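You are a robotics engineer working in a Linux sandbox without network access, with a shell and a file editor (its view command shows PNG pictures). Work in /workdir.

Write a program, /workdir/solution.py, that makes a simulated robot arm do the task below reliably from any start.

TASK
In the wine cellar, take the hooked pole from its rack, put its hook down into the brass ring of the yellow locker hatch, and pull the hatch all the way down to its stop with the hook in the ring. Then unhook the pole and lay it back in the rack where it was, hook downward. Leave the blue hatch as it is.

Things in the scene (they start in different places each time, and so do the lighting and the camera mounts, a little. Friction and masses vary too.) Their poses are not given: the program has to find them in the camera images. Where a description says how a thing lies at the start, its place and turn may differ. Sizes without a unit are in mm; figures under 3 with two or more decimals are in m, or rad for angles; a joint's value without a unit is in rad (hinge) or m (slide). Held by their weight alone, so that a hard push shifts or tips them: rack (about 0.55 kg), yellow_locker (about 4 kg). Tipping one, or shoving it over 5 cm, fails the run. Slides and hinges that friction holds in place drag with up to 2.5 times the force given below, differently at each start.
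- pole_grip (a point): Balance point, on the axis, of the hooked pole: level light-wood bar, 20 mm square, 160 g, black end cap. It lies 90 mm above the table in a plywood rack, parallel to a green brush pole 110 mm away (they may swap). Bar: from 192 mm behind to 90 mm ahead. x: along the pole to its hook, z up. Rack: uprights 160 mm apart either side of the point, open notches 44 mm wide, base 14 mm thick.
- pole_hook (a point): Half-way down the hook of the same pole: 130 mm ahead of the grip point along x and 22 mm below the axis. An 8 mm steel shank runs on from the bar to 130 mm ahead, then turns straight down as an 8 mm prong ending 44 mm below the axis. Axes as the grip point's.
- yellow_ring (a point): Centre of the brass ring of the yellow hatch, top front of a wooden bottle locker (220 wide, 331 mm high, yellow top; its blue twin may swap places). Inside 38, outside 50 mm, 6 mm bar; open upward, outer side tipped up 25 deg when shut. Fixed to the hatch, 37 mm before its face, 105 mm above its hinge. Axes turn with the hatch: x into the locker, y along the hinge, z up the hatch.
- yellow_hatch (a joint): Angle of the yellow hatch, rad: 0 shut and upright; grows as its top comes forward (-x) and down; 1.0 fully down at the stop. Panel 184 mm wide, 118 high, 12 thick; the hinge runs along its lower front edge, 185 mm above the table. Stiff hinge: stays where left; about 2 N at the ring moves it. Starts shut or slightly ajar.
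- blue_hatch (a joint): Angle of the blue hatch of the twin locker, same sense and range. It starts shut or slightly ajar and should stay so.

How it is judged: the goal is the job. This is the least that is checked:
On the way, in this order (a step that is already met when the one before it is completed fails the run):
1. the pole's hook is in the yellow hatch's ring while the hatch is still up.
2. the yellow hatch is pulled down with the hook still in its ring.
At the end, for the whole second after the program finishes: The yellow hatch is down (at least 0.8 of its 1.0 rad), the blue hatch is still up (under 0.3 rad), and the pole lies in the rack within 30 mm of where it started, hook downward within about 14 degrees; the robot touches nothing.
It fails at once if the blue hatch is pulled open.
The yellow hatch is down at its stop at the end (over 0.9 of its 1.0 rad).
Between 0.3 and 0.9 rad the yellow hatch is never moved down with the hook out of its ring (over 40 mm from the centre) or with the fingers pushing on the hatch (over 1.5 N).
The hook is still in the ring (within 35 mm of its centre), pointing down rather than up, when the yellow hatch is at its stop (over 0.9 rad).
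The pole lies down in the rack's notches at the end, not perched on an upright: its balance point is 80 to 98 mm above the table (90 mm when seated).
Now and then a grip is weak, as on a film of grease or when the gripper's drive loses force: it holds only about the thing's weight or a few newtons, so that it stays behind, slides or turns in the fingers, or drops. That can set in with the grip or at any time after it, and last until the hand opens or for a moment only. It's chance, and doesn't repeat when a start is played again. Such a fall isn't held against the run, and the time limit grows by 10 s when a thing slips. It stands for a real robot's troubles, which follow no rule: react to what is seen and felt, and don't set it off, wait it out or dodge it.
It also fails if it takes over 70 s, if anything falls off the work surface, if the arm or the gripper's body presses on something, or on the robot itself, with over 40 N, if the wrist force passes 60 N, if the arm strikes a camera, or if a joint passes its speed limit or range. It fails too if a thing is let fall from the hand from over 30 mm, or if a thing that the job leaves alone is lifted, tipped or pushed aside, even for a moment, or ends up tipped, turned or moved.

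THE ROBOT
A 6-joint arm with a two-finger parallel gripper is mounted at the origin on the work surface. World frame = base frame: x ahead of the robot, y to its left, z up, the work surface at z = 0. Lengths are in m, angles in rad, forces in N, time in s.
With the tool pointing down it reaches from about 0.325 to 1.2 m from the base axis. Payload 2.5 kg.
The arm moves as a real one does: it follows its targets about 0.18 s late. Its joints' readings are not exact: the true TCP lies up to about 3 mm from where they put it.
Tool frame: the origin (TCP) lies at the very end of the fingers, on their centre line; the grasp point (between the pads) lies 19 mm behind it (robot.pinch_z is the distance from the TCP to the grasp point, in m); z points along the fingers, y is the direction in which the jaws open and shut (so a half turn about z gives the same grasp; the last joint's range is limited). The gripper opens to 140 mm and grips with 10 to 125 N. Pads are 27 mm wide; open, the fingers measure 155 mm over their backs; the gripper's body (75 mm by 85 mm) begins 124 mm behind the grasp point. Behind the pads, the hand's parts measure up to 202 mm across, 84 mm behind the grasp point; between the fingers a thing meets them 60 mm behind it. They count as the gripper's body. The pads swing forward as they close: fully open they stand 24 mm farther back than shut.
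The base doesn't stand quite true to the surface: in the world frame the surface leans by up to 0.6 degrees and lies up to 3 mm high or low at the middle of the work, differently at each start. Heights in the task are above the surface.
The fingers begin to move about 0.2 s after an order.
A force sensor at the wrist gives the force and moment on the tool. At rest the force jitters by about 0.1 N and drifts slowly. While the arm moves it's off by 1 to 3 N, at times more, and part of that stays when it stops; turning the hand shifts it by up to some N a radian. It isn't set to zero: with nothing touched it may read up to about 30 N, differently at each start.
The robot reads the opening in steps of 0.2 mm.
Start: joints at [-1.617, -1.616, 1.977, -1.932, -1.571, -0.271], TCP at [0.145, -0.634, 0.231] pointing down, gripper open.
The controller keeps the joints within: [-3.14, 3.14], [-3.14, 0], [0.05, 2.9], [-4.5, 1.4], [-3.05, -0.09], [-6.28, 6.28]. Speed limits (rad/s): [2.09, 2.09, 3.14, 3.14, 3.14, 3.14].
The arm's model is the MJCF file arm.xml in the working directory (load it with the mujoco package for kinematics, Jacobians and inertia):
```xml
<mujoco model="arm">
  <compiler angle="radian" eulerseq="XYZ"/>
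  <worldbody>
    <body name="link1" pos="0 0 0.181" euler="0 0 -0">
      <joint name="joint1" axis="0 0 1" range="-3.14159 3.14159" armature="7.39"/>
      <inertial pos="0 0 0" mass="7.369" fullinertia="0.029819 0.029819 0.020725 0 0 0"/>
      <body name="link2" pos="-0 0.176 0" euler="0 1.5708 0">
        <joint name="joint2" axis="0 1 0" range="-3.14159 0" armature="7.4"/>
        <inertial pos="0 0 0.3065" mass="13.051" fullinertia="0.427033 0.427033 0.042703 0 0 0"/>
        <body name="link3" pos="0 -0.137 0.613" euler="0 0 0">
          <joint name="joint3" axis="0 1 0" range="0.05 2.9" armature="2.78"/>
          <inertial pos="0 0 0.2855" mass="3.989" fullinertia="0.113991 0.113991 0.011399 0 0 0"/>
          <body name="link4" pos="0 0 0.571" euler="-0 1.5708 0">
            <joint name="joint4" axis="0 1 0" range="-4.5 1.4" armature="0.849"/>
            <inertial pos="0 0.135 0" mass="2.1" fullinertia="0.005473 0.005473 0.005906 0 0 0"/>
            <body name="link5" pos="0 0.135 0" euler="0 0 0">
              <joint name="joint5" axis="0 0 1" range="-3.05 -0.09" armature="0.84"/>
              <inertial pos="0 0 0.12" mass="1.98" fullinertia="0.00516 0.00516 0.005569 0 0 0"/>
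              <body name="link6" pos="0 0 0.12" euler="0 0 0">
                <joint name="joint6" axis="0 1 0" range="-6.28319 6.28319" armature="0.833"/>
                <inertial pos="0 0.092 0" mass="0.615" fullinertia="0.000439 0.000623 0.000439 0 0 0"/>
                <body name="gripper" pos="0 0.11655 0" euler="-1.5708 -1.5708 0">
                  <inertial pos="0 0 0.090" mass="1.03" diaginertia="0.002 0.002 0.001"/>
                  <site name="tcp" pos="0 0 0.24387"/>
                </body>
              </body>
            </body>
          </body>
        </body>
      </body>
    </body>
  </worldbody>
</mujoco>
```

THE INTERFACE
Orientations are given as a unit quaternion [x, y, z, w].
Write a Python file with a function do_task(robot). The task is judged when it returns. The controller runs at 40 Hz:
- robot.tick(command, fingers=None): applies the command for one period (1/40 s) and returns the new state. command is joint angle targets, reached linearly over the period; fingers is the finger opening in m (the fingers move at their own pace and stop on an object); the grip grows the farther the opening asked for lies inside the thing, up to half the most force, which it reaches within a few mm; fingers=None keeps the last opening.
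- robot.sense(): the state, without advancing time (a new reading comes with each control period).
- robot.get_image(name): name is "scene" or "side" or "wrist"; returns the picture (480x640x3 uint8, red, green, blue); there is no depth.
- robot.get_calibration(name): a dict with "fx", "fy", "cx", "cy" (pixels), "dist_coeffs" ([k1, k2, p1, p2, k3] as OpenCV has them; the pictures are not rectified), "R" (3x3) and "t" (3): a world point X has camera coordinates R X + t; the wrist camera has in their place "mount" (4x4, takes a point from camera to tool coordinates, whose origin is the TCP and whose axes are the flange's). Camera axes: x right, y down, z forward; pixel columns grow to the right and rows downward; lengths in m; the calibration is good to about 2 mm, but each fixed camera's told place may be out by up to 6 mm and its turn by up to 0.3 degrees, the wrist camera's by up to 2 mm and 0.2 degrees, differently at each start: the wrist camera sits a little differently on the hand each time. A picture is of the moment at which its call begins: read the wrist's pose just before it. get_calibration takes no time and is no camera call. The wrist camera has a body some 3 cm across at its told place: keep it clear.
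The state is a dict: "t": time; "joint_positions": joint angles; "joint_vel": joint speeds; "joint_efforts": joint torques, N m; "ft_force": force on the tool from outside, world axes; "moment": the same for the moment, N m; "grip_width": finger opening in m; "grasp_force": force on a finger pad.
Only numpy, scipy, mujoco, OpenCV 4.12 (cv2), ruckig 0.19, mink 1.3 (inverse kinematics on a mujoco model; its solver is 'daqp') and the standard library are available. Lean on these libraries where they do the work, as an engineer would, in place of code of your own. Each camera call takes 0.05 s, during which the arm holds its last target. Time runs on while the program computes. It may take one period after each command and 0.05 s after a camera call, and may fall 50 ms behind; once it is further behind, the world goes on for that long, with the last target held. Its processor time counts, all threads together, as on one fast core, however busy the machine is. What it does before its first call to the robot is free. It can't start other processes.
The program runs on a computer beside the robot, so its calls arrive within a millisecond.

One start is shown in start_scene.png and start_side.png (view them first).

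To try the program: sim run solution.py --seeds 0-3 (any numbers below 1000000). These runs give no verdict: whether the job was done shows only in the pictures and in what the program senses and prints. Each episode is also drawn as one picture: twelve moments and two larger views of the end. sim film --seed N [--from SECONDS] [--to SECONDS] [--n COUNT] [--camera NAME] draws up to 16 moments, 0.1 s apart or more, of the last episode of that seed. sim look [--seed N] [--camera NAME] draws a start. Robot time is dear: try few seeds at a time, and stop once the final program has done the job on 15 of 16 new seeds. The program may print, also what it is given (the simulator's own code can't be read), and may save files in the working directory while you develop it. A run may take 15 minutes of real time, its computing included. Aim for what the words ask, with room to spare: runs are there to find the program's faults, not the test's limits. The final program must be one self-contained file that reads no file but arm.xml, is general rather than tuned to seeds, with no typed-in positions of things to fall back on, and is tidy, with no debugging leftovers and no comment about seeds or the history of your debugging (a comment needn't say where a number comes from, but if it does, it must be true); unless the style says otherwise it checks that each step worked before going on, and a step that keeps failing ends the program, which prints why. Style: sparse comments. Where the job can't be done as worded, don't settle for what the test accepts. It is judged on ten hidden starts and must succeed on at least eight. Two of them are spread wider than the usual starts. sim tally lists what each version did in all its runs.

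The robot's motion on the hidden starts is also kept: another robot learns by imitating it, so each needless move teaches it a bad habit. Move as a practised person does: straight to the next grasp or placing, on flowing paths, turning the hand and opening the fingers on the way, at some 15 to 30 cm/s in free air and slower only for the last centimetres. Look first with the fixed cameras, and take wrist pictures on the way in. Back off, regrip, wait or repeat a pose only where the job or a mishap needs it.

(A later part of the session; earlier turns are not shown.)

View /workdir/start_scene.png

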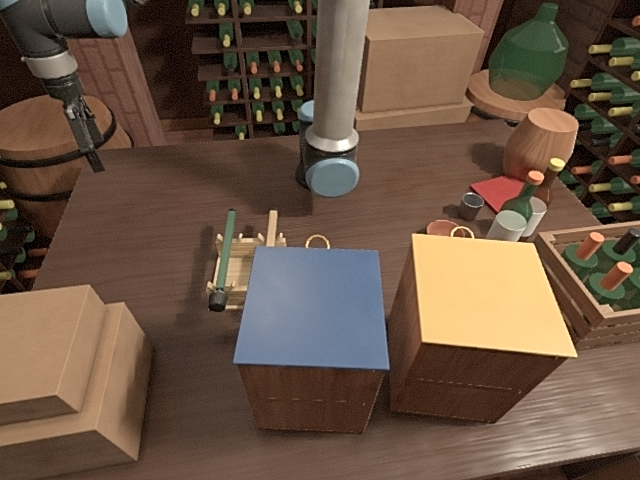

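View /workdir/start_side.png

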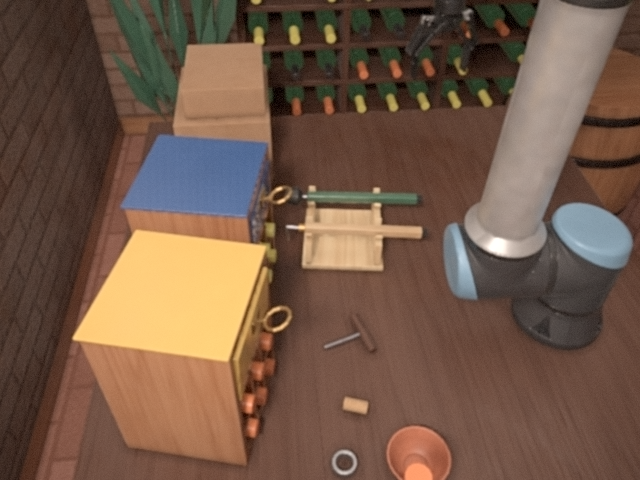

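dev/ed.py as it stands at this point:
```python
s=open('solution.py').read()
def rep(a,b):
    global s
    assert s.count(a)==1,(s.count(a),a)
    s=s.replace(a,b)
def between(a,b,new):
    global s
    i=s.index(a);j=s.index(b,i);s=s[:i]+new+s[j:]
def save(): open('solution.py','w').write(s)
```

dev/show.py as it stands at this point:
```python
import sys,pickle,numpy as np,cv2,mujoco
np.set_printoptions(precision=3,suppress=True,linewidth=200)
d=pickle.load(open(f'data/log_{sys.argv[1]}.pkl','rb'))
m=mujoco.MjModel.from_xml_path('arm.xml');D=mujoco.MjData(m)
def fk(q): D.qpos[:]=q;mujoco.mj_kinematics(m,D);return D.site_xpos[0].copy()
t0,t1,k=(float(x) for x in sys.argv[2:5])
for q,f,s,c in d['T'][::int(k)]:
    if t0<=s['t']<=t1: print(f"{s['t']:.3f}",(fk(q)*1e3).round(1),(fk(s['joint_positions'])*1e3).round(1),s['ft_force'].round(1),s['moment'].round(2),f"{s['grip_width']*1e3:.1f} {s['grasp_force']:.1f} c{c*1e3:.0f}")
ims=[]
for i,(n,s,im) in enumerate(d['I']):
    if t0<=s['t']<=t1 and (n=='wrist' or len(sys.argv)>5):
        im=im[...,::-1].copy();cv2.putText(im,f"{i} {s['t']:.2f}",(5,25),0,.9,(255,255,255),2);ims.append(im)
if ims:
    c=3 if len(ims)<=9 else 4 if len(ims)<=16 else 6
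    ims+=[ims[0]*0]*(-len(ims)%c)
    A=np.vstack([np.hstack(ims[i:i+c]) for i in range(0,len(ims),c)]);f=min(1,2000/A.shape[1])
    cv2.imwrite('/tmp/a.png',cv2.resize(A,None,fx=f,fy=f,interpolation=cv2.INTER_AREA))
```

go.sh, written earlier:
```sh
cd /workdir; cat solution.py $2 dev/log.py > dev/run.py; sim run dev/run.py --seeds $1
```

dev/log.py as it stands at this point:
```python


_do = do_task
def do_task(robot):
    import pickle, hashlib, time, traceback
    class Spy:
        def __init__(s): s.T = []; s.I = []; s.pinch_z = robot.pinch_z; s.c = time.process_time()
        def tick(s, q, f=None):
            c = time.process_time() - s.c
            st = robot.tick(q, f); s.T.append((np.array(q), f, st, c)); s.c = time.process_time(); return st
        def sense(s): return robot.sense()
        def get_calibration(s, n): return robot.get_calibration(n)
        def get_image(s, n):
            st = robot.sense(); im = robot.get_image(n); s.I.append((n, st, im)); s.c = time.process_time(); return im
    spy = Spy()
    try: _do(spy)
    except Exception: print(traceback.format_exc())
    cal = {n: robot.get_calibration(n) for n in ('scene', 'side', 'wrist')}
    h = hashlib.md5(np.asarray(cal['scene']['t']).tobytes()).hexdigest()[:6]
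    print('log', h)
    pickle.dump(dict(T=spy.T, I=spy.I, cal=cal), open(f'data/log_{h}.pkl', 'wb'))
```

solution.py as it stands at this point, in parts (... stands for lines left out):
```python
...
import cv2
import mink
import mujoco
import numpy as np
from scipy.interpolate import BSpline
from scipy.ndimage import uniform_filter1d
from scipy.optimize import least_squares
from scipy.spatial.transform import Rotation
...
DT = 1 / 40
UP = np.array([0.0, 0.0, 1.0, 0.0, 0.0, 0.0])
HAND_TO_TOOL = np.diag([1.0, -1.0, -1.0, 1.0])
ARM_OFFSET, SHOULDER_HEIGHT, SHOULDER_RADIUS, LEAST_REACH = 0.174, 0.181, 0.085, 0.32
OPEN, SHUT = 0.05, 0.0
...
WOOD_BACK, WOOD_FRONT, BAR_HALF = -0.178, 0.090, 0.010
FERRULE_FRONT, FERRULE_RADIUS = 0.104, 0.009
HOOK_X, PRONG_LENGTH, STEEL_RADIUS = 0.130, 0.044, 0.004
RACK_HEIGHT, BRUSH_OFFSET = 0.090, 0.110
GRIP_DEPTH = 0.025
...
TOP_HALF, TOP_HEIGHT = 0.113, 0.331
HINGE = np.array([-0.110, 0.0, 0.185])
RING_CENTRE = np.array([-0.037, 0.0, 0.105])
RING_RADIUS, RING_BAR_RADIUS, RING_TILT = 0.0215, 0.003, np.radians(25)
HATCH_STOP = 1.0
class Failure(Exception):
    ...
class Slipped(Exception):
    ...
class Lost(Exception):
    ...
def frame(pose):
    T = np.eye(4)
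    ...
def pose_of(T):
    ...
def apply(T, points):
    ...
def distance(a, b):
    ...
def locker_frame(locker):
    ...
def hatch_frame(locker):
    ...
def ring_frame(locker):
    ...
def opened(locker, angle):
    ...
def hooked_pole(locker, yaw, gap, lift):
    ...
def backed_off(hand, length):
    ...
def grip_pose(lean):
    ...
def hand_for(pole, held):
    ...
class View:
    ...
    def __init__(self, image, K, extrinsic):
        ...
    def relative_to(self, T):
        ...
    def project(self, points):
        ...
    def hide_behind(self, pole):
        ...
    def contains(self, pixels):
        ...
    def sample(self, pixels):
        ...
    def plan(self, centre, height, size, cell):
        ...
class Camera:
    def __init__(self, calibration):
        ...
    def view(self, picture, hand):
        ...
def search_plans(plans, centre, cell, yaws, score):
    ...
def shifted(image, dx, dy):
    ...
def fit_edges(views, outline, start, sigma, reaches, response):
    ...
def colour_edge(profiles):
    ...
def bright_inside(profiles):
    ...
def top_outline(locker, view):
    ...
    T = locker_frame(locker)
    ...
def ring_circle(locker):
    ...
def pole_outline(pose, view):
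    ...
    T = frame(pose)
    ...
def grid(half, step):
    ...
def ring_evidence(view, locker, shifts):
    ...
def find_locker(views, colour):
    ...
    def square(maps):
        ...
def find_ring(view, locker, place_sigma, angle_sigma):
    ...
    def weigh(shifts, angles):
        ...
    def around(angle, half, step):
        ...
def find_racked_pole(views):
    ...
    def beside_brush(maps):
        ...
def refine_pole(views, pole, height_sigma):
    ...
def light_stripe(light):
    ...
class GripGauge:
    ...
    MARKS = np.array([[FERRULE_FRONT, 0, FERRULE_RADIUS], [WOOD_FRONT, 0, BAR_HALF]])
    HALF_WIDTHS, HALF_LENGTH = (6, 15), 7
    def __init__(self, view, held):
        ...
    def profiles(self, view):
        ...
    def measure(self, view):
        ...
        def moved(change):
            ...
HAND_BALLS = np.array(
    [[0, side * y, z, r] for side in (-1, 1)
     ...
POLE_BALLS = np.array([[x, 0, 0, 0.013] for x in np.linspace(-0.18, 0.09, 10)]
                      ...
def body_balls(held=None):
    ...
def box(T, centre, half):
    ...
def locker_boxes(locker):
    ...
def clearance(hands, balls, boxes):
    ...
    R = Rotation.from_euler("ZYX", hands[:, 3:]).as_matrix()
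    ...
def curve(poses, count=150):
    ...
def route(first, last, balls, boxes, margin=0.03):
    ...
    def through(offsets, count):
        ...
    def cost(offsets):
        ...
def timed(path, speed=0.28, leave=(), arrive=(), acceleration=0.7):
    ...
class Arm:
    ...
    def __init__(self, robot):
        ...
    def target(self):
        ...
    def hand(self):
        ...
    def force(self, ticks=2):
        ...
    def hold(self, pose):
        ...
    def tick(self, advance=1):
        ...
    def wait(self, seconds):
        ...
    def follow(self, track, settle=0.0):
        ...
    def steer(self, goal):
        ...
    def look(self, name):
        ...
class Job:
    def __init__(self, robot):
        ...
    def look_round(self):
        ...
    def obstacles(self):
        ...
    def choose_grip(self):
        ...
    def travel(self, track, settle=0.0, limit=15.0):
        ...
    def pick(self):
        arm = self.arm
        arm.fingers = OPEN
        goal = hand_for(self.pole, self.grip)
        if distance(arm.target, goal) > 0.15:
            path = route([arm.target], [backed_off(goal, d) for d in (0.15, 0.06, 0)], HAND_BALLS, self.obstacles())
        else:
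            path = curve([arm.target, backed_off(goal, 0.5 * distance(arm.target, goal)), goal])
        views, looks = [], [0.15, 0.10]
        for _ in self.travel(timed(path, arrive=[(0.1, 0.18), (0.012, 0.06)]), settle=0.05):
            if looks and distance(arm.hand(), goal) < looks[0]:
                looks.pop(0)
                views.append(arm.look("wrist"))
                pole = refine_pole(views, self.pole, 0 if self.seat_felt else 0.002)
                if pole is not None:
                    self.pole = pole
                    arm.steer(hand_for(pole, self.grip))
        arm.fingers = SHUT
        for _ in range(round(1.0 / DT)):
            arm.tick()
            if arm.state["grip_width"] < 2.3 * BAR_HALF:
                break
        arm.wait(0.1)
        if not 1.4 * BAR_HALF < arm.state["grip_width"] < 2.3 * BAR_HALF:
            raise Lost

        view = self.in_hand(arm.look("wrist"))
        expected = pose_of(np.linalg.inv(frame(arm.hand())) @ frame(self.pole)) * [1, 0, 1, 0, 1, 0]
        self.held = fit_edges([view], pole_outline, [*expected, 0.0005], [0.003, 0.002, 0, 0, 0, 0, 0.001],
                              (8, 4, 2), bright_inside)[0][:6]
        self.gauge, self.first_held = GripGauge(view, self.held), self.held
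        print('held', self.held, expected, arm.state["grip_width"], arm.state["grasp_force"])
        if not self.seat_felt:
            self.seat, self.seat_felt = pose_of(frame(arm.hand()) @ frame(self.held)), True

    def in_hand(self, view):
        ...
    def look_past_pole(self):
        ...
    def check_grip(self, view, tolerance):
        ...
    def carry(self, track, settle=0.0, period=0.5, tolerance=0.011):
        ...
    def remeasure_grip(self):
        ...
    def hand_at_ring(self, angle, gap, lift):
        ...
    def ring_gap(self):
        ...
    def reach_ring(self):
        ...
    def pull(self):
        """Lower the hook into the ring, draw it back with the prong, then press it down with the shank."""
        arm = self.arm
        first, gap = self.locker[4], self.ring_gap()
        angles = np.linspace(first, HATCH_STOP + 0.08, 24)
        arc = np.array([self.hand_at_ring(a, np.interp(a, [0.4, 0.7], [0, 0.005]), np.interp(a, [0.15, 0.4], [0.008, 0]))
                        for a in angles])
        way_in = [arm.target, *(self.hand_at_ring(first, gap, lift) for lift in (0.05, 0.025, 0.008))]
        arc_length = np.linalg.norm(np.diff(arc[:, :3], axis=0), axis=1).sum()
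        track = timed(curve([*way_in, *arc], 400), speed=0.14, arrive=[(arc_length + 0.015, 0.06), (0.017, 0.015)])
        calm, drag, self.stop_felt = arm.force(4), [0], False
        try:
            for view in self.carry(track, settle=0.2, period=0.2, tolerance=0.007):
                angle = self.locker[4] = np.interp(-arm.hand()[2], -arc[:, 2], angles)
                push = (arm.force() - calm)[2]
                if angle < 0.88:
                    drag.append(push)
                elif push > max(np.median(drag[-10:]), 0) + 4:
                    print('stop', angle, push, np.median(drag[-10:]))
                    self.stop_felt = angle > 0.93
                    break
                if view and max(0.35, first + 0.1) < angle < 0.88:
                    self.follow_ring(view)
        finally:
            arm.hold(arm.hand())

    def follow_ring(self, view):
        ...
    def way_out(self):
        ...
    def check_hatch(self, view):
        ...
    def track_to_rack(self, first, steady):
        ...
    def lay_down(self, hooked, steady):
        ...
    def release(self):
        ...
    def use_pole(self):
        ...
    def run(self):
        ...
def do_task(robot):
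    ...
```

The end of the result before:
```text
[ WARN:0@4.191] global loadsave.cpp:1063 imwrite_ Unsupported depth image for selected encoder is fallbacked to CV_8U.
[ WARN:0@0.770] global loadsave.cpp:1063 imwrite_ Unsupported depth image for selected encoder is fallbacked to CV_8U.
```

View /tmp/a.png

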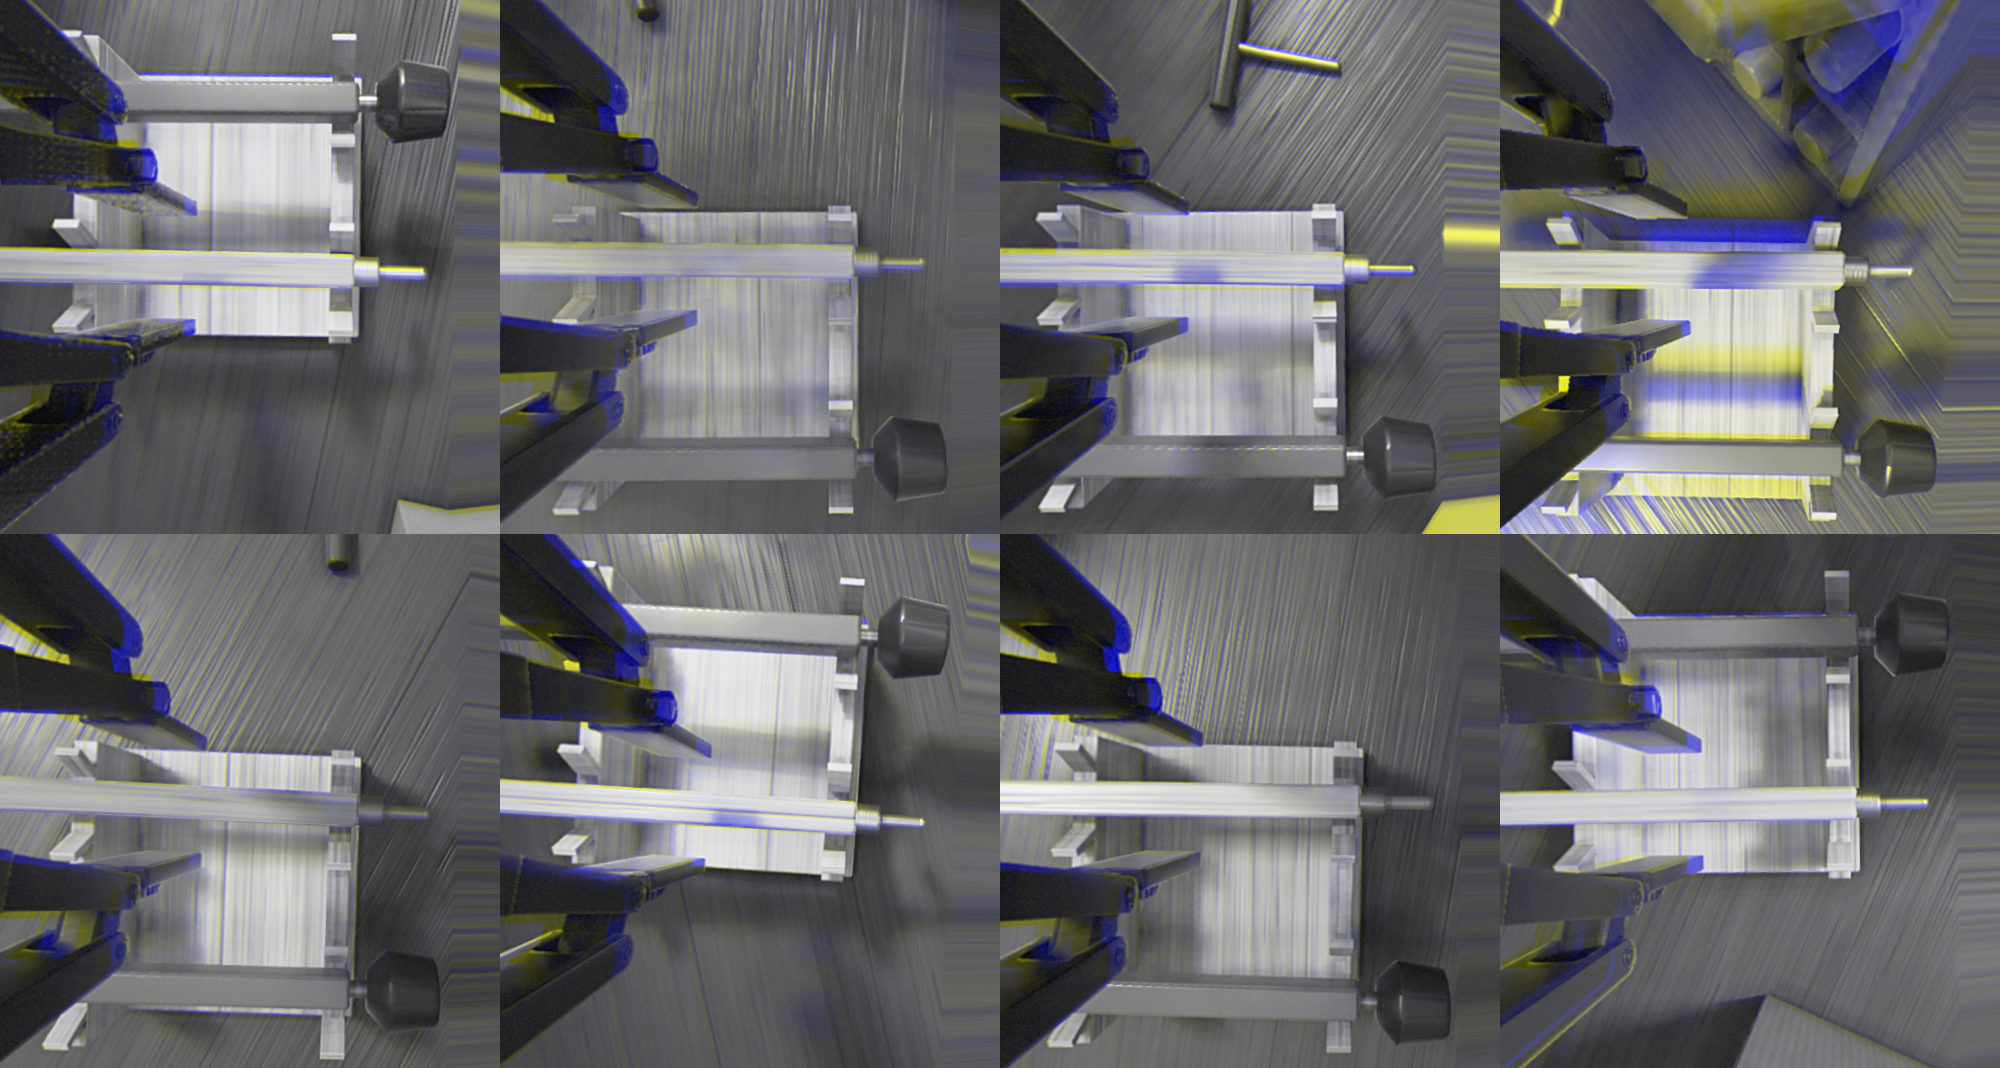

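```bash
cd /workdir; python - <<'E'
import sys;sys.path.insert(0,'dev')
from ed import *
rep("np.linspace(first, HATCH_STOP + 0.08, 24)","np.linspace(first, HATCH_STOP + 0.14, 24)")
rep("(0.017, 0.015)","(0.024, 0.015)")
rep("""            self.seat, self.seat_felt = pose_of(frame(arm.hand()) @ frame(self.held)), True
""","""            self.seat, self.seat_felt = pose_of(frame(arm.hand()) @ frame(self.held)), True
            self.locker[2] = (self.locker[2] + self.seat[2] - RACK_HEIGHT) / 2
""")
save()
t=open('dev/log.py').read()
t=t.replace("""            c = time.process_time() - s.c
""","""            c = time.process_time() - s.c
            now = s.T[-1][2]['t'] if s.T else 0
            if f == 0 and s.shut is None: s.shut = now
            if inj and s.shut is not None and not s.over:
                if f > 0 or now - s.shut > inj[0] + inj[1]: s.over = True
                elif now - s.shut > inj[0]: f = inj[2]
""").replace("s.T = [];","s.T = []; s.shut = None; s.over = False;")
t=t.replace("""    cal = {n: robot.get_calibration(n) for n in ('scene', 'side', 'wrist')}
    h = hashlib.md5(np.asarray(cal['scene']['t']).tobytes()).hexdigest()[:6]
""","    spy.get_image('scene'); spy.get_image('side')\n").replace("    class Spy","""    cal = {n: robot.get_calibration(n) for n in ('scene', 'side', 'wrist')}
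    h = hashlib.md5(np.asarray(cal['scene']['t']).tobytes()).hexdigest()[:6]
    inj = globals().get('INJ', {}).get(h)
    class Spy""")
open('dev/log.py','w').write(t)
E
echo "INJ={'42e124':(1.8,99,.0198),'25225f':(1.9,.4,.024)}" > dev/inj.py; bash dev/go.sh 0-1 dev/inj.py;  python dev/show.py 42e124 4.5 14 4 | cut -c1-130
```

```text
seed 0: ran (26.77 s, 0.17 s of it while the program computed)
  peaks (forces smoothed over 0.04 s; joint_speed as a share of its limit): {'wrist_N': 11.93, 'joint_speed': 0.33}
  printed:
    refine [ 0.0008 -0.0008  0.0022 -0.0201  0.      0.    ] 0.9428571428571428 10 6
    refine [ 0.0002 -0.0005  0.0004  0.0006  0.      0.    ] 0.8428571428571429 0 8
    held [ 0.      0.0007  0.0245 -0.      0.0003  0.    ] [-0.0001  0.      0.0245 -0.      0.0003  0.    ] 0.018128 61.83201313018799
      5.33 [ 0.1 -1.2] 1.69 6;  5.88 [ 0.1 -2. ] 1.64 5;  6.25 [ 0.1 -1.5] 1.63 5;evidence 0.81 ring [ 0.7719 -0.2002  0.0031 -0.5579  0.135 ] [-0.0002 -0.0014  0.      0.     -0.    ]
      6.47 [-0. -0.] 1.91 5;  6.70 [ 0.  -0.2] 1.91 5;  6.92 [ 0.  -0.3] 1.9 5;  7.15 [ 0.  -0.3] 1.9 5;  7.40 [ 0.  -0.2] 1.89 5;  7.65 [ 0.  -0.4] 1.88 5;  7.90 [ 0.3 -4.7] 1.87 5;evidence 0.42 shift [ 2.0998 -1.1674]
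      8.15 [ 0.5 -8.2] 1.82 5;The pole slipped in the fingers: taking it back to the rack for a new grip.
    remeasured [ 0.0007  0.0007  0.0245  0.     -0.0806  0.    ]
      8.90 [-0.1  0.8] 1.78 5;  9.45 [-0.1  0.7] 1.8 5;  10.00 [ 0.1 -0.9] 1.75 5;  10.55 [ 0.3 -3.3] 1.56 5;  11.10 [-0.2  1.3] 1.48 5;  11.65 [-0.2  1.5] 1.49 5;  12.20 [-0.2  1.5] 1.5 5;refine [-0.0007  0.0009  0.      0.0007  0.      0.    ] 0.8142857142857143 0 7
    refine [ 0.      0.      0.     -0.0003  0.      0.    ] 0.8357142857142857 0 7
    refine [ 0. -0.  0.  0.  0.  0.] 0.8392857142857143 0 7
    held [ 0.0001  0.0007  0.0245 -0.      0.0003  0.    ] [-0.0001  0.      0.0245 -0.      0.0003  0.    ] 0.018128 61.72624468803406
    evidence 0.87 ring [ 0.7736 -0.201   0.0031 -0.5579  0.4527] [-0.0004  0.0004  0.      0.      0.001 ]
    evidence 0.87 shift [-1.8013  0.815 ]
    evidence 0.89 shift [-0.5261  0.4158]
    evidence 0.88 shift [-0.5681  0.1286]
      20.62 [ 0.1 -4. ] 1.79 62;stop 1.0131739488062383 7.2604077661740245 1.5362975148097586
    evidence 0.88 hatch [ 0.77   -0.1984  0.0031 -0.5579  0.9506] [ 0.7707 -0.1996  0.0031 -0.5579  1.0132]
    refine [-0.0003  0.0013  0.     -0.      0.      0.    ] 0.85 0 7
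    log 42e124
seed 1: ran (10.05 s, 0.12 s of it while the program computed)
  peaks (forces smoothed over 0.04 s; joint_speed as a share of its limit): {'wrist_N': 10.88, 'joint_speed': 0.25}
  printed:
    refine [ 0.0006  0.0019  0.0022 -0.008   0.      0.    ] 1.0 10 10
    refine [-0.     -0.0003  0.0002 -0.0009  0.      0.    ] 0.8285714285714286 0 9
    held [-0.0002  0.0026  0.0245 -0.      0.0006  0.    ] [-0.0003  0.      0.0245 -0.      0.0006  0.    ] 0.017922 61.98574662208557
    The pole is out of the fingers: looking for it.
    refine [-0.0039  0.0026  0.      0.0193  0.      0.    ] 0.1357142857142857 0 10
    Stopped: lost.
    log 25225f
seed 0 drawn, picture: /workdir/pics/film_28_0.png
seed 1 drawn, picture: /workdir/pics/film_28_1.png
2 run
4.550 [ 438.7 -333.   176.5] [ 436.  -353.2  142.5] [  1.5   5.9 -16.2] [-0.1  -0.01  0.  ] 18.1 60.9 c0
4.650 [ 441.5 -313.2  194.7] [ 437.8 -342.1  161.5] [  1.4   5.2 -15.6] [-0.07 -0.01  0.  ] 18.1 60.9 c0
4.750 [ 444.5 -292.2  211.3] [ 440.3 -326.2  180.1] [  0.7   4.9 -14.7] [-0.   -0.02 -0.  ] 18.1 60.9 c0
4.900 [ 448.6 -259.6  234.7] [ 444.6 -297.3  206.1] [  1.5   5.5 -15. ] [ 0.02 -0.01  0.01] 18.1 60.9 c0
5.000 [ 451.2 -237.1  249.3] [ 447.3 -276.3  222.1] [  1.8   5.9 -15.3] [ 0.07 -0.01  0.01] 18.1 60.9 c0
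5.100 [ 453.5 -214.1  263.1] [ 450.1 -254.3  237.5] [  0.2   6.9 -16. ] [ 0.1  -0.01  0.01] 18.1 60.8 c0
5.200 [ 456.1 -190.8  276.4] [ 452.6 -231.8  251.9] [  1.5   5.9 -15.9] [ 0.1  -0.01  0.01] 18.1 60.8 c0
5.300 [ 460.5 -167.9  289.8] [ 455.3 -208.8  265.7] [  2.    6.7 -15.7] [0.13 0.01 0.01] 19.6 14.2 c0
5.450 [ 471.3 -135.1  310.7] [ 461.3 -174.6  286.1] [  0.7   7.1 -15.2] [0.13 0.07 0.02] 19.8 4.9 c0
5.550 [ 481.3 -114.5  324.9] [ 467.5 -152.7  299.8] [  1.2   8.1 -14.2] [0.18 0.06 0.03] 19.8 4.9 c0
5.650 [493.2 -95.  339.2] [ 475.8 -131.5  313.9] [  0.8   7.5 -14.7] [0.18 0.06 0.03] 19.8 4.9 c0
5.750 [505.4 -76.9 351.6] [ 486.  -111.3  328. ] [  1.9   7.2 -14.6] [0.21 0.03 0.03] 19.8 4.9 c0
5.850 [515.3 -62.4 359.1] [497.1 -92.5 341.1] [  2.3   7.8 -15. ] [ 0.24 -0.02  0.03] 19.8 4.9 c0
6.000 [524.1 -49.4 359.2] [511.9 -69.  354.4] [  3.1   9.  -14. ] [ 0.29 -0.07  0.03] 19.8 4.9 c0
6.100 [526.  -46.6 353.9] [518.8 -58.2 357.1] [  2.8   9.1 -14.4] [ 0.32 -0.07  0.04] 19.8 4.9 c0
6.200 [526.2 -46.3 351.3] [522.8 -51.7 355.5] [  2.7   8.2 -14.8] [ 0.28 -0.08  0.03] 19.8 4.9 c0
6.350 [526.2 -46.3 350.6] [525.2 -47.6 352.4] [  2.3   8.2 -15.2] [ 0.23 -0.02  0.04] 19.8 4.9 c0
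6.450 [525.8 -46.2 346.9] [525.8 -46.8 351.1] [  2.3   8.  -14.9] [ 0.2  -0.01  0.04] 19.8 4.9 c0
6.600 [524.3 -46.1 330.2] [525.6 -46.4 345.8] [  2.1   7.6 -14.2] [ 0.19 -0.01  0.04] 19.8 4.9 c0
6.700 [523.5 -46.1 312.8] [525.  -46.3 337.1] [  3.    8.  -14.2] [0.2  0.01 0.04] 19.8 4.9 c0
6.850 [523.5 -46.1 296.2] [524.1 -46.2 319.1] [  2.7   7.8 -14.6] [0.19 0.01 0.04] 19.8 4.9 c0
7.000 [521.4 -44.7 285.7] [523.4 -46.  300.7] [  2.1   7.9 -16.1] [0.18 0.   0.04] 19.8 4.9 c8
7.100 [516.8 -41.9 284. ] [522.1 -45.2 292.3] [  2.5   7.9 -15.4] [ 0.15 -0.06  0.05] 19.8 4.9 c0
7.250 [510.1 -37.7 280.5] [517.1 -42.1 285.7] [  2.4   7.8 -15.9] [ 0.16 -0.03  0.04] 19.8 4.9 c0
7.350 [506.6 -35.5 276.2] [513.3 -39.7 282.7] [  2.5   7.6 -14.9] [0.18 0.01 0.04] 19.8 4.9 c0
7.500 [501.6 -32.4 269.3] [507.8 -36.3 277. ] [  3.9   6.6 -14.5] [-0.3  -0.55 -0.  ] 19.8 4.9 c0
7.600 [498.5 -30.5 264.6] [504.4 -34.2 272.8] [  3.9   6.7 -15.1] [-0.28 -0.55 -0.01] 19.8 4.9 c0
7.750 [494.  -27.7 257.3] [499.5 -31.1 265.8] [  3.4   6.8 -14.7] [-0.27 -0.52 -0.  ] 19.8 4.9 c0
7.850 [491.2 -25.9 252.3] [496.5 -29.3 261.1] [  4.    6.7 -14.4] [-0.25 -0.52 -0.  ] 19.8 4.9 c0
8.000 [487.5 -23.6 244.6] [492.1 -26.5 253.6] [  3.1   6.6 -14.5] [-0.22 -0.49  0.01] 19.8 4.9 c1
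8.100 [486.  -22.6 239.3] [489.7 -25.  248.6] [  3.6   7.  -14.4] [-0.21 -0.47  0.  ] 19.8 4.9 c0
8.250 [488.6 -24.3 246. ] [486.8 -23.2 241.1] [  2.3   6.9 -17. ] [-0.1  -0.29  0.01] 19.8 4.9 c0
8.350 [488.6 -24.3 246. ] [487.1 -23.4 242.3] [  1.8   7.2 -14.7] [ 0.17 -0.01  0.04] 19.8 4.8 c0
8.500 [489.7 -25.  246.5] [488.2 -24.  244.9] [  2.2   7.9 -15.1] [0.19 0.02 0.04] 19.8 4.8 c0
8.600 [494.5 -27.9 250. ] [489.2 -24.7 245.9] [  1.9   7.8 -15.7] [0.22 0.06 0.04] 19.8 4.8 c0
8.700 [499.3 -30.9 259.1] [492.  -26.4 248.3] [  1.8   7.7 -15.7] [0.21 0.04 0.04] 19.8 4.8 c0
8.800 [500.5 -31.6 270.8] [495.7 -28.7 254.3] [  2.7   7.8 -16.1] [ 0.16 -0.03  0.04] 19.8 4.8 c0
8.900 [500.5 -31.6 286.3] [498.4 -30.3 263.3] [  2.4   7.2 -16. ] [ 0.15 -0.05  0.04] 19.8 4.8 c0
9.050 [500.5 -31.7 302.9] [500.  -31.3 280.3] [  1.6   7.2 -15.6] [0.18 0.   0.04] 19.8 4.8 c0
9.150 [499.5 -34.8 312. ] [500.4 -31.7 292.6] [  2.7   8.3 -14.7] [ 0.24 -0.02  0.04] 19.8 4.8 c0
9.250 [495.9 -45.8 320.4] [499.8 -33.9 303.5] [  2.5   8.6 -14.8] [ 0.33 -0.05  0.04] 19.8 4.8 c0
9.350 [489.7 -64.5 328.4] [497.6 -41.  313. ] [  3.1   9.  -15.4] [ 0.37 -0.07  0.03] 19.8 4.8 c0
9.450 [479.7 -95.1 337. ] [493.3 -54.5 321.6] [  2.8   9.4 -14.5] [ 0.44 -0.09  0.04] 19.8 4.8 c1
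9.600 [ 469.2 -127.2  343.5] [483.8 -84.9 332.8] [  3.3   7.5 -13.9] [ 0.26 -0.02  0.03] 19.8 4.8 c0
9.700 [ 461.2 -153.1  346.4] [ 476.2 -108.8  338.7] [  2.3   8.1 -15.3] [ 0.2  -0.    0.03] 19.8 4.9 c1
9.800 [ 453.7 -179.3  345.9] [ 468.4 -133.9  342.9] [  2.    7.8 -14.3] [ 0.18 -0.01  0.03] 19.8 4.9 c0
9.900 [ 447.2 -205.   341. ] [ 460.8 -159.6  344.5] [  0.9   8.  -14.8] [0.16 0.03 0.03] 19.8 4.9 c0
10.000 [ 441.2 -234.9  327.2] [ 453.8 -185.3  342.3] [  1.4   8.6 -15. ] [0.19 0.04 0.02] 19.8 4.9 c0
10.150 [ 438.2 -260.   305.3] [ 445.6 -221.7  330.6] [  1.5   8.  -14.7] [0.1  0.04 0.02] 19.8 4.9 c1
10.250 [ 436.8 -278.   285.4] [ 442.  -243.4  316.5] [  0.2   7.2 -14.5] [0.07 0.03 0.01] 19.8 4.9 c0
10.350 [ 435.8 -295.   264.7] [ 439.6 -263.2  299.1] [  1.2   5.8 -15.4] [0.08 0.02 0.02] 19.8 4.9 c0
10.450 [ 435.  -310.9  243.1] [ 437.9 -281.4  279.7] [  1.    7.5 -15.4] [0.1  0.   0.01] 19.8 4.9 c0
10.550 [ 434.6 -329.1  215. ] [ 436.7 -298.3  259.1] [  1.5   6.7 -14.2] [0.14 0.02 0.01] 19.8 4.9 c0
10.700 [ 434.5 -345.1  185.5] [ 435.7 -321.3  226.4] [  2.1   5.9 -13.5] [ 0.08 -0.02  0.01] 19.8 4.9 c0
10.800 [ 434.4 -355.   160.5] [ 435.4 -335.   203.4] [  0.3   4.9 -14.7] [ 0.04 -0.03 -0.  ] 19.8 4.9 c0
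10.900 [ 434.4 -359.7  137.6] [ 435.2 -346.5  179.3] [  1.9   5.1 -15.7] [-0.03 -0.04  0.  ] 19.8 4.9 c0
11.000 [ 434.4 -360.3  118.9] [ 434.9 -354.1  155.8] [  1.2   5.3 -16.2] [-0.04 -0.03  0.01] 19.8 4.8 c1
11.100 [ 434.4 -360.3  103.9] [ 434.7 -357.9  135. ] [  1.    5.  -16.4] [ 0.01 -0.03  0.  ] 19.8 4.8 c0
11.250 [ 434.4 -360.3   93.8] [ 434.4 -359.6  112.2] [  0.9   6.3 -15.5] [ 0.07 -0.03 -0.01] 19.8 4.8 c1
11.350 [ 434.4 -360.3   86.9] [ 434.4 -360.   101.6] [  0.5   6.2 -15.5] [ 0.08 -0.02  0.  ] 19.8 4.8 c0
11.450 [ 434.4 -360.3   84. ] [ 434.3 -360.1   93.4] [  1.1   5.9 -16.3] [ 0.08 -0.03 -0.01] 19.8 4.8 c0
11.550 [ 434.4 -360.3   82.5] [ 434.2 -360.1   87.9] [  1.1   6.3 -15.6] [ 0.09 -0.04 -0.01] 19.8 4.8 c0
11.650 [ 434.4 -360.3   80.6] [ 434.3 -360.1   84.7] [  1.1   6.2 -14.9] [ 0.08 -0.04 -0.  ] 19.8 4.8 c0
11.800 [ 434.4 -360.3   78.8] [ 434.3 -360.1   81.6] [  1.3   6.2 -15.2] [ 0.08 -0.05 -0.01] 19.8 4.8 c0
11.900 [ 434.4 -360.3   77.3] [ 434.3 -360.2   79.9] [  1.6   6.  -15.4] [ 0.08 -0.04 -0.01] 19.8 4.8 c0
12.000 [ 434.4 -360.3   75.8] [ 434.3 -360.2   78.3] [  1.4   6.  -15.5] [ 0.08 -0.04 -0.01] 19.8 4.8 c0
12.100 [ 434.4 -360.3   74.3] [ 434.3 -360.2   76.8] [  1.2   6.1 -15.4] [ 0.08 -0.04 -0.01] 19.8 4.8 c0
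12.200 [ 434.4 -360.3   72.4] [ 434.3 -360.2   75.3] [  1.3   6.1 -15.1] [ 0.08 -0.04 -0.  ] 19.8 4.8 c0
12.350 [ 434.4 -360.3   70.5] [ 434.3 -360.2   73.1] [  1.3   6.7 -14.1] [ 0.11 -0.03 -0.01] 19.8 4.9 c0
12.450 [ 434.4 -360.3   69. ] [ 434.3 -360.3   71.6] [  1.    6.4 -14. ] [ 0.09 -0.04 -0.  ] 19.8 4.9 c0
12.550 [ 434.4 -360.3   67.5] [ 434.4 -360.3   70.1] [  1.5   6.5 -13.9] [ 0.09 -0.06 -0.01] 19.8 4.9 c2
12.650 [ 434.4 -360.3   66. ] [ 434.4 -360.3   68.6] [  1.6   6.5 -14.1] [ 0.1  -0.06 -0.01] 19.8 4.9 c0
12.750 [ 434.4 -360.3   68. ] [ 434.6 -360.5   67.7] [-0.9 10.2 -1.5] [1.46 0.65 0.01] 19.8 6.2 c1
12.850 [ 434.4 -360.3   68. ] [ 434.6 -360.5   67.7] [  1.8   5.9 -12.7] [-0.05 -0.24 -0.  ] 19.8 5.0 c0
12.950 [ 434.4 -360.3   68. ] [ 434.4 -360.4   67.7] [  1.2   6.3 -13.6] [ 0.09 -0.03 -0.01] 29.9 0.0 c1
13.050 [ 434.4 -360.3   68.6] [ 434.4 -360.3   67.9] [  1.3   6.2 -13.6] [ 0.08 -0.04 -0.  ] 49.6 0.0 c0
13.150 [ 434.4 -360.3   73.9] [ 434.3 -360.3   68.5] [  1.5   6.1 -14.1] [ 0.08 -0.05 -0.  ] 50.1 0.0 c0
13.250 [ 434.4 -360.3   86.1] [ 434.3 -360.2   71.7] [  1.    6.1 -14.8] [ 0.07 -0.03 -0.  ] 50.1 0.0 c0
13.350 [ 434.4 -360.3  104.4] [ 434.3 -360.2   79.9] [  1.3   6.2 -14.4] [ 0.09 -0.03 -0.01] 50.1 0.0 c0
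13.450 [ 434.4 -360.3  123.1] [ 434.4 -360.3   93.4] [  0.8   6.9 -13.4] [ 0.08 -0.02  0.  ] 50.1 0.0 c0
13.550 [ 434.4 -360.3  136.1] [ 434.6 -360.6  109.6] [  0.9   6.6 -13.6] [ 0.07 -0.04 -0.01] 50.1 0.0 c0
13.650 [ 434.4 -360.3  142.1] [ 434.7 -360.7  124.2] [  0.6   5.8 -13.5] [ 0.07 -0.03 -0.  ] 50.1 0.0 c0
13.750 [ 434.4 -360.3  143. ] [ 434.6 -360.7  134.3] [  1.3   6.4 -12.9] [ 0.08 -0.05 -0.01] 50.1 0.0 c0
13.850 [ 434.4 -360.3  143. ] [ 434.6 -360.6  139.4] [  0.8   6.3 -12.9] [ 0.09 -0.03 -0.01] 50.1 0.0 c0
```

View /workdir/pics/film_28_1.png

```bash
cd /workdir; cat > dev/diff.py <<'E'
import pickle,cv2,numpy as np,sys
r=[]
for h in sys.argv[1:]:
    I=pickle.load(open(f'data/log_{h}.pkl','rb'))['I']
    r.append(np.hstack([np.dstack([I[a][2].mean(2),I[b][2].mean(2),I[b][2].mean(2)]) for a,b in((0,-2),(1,-1))]).astype('u1'))
cv2.imwrite('/tmp/b.png',cv2.resize(np.vstack(r),None,fx=1.5,fy=1.5))
E
python dev/diff.py 42e124 25225f
```

View /tmp/b.png

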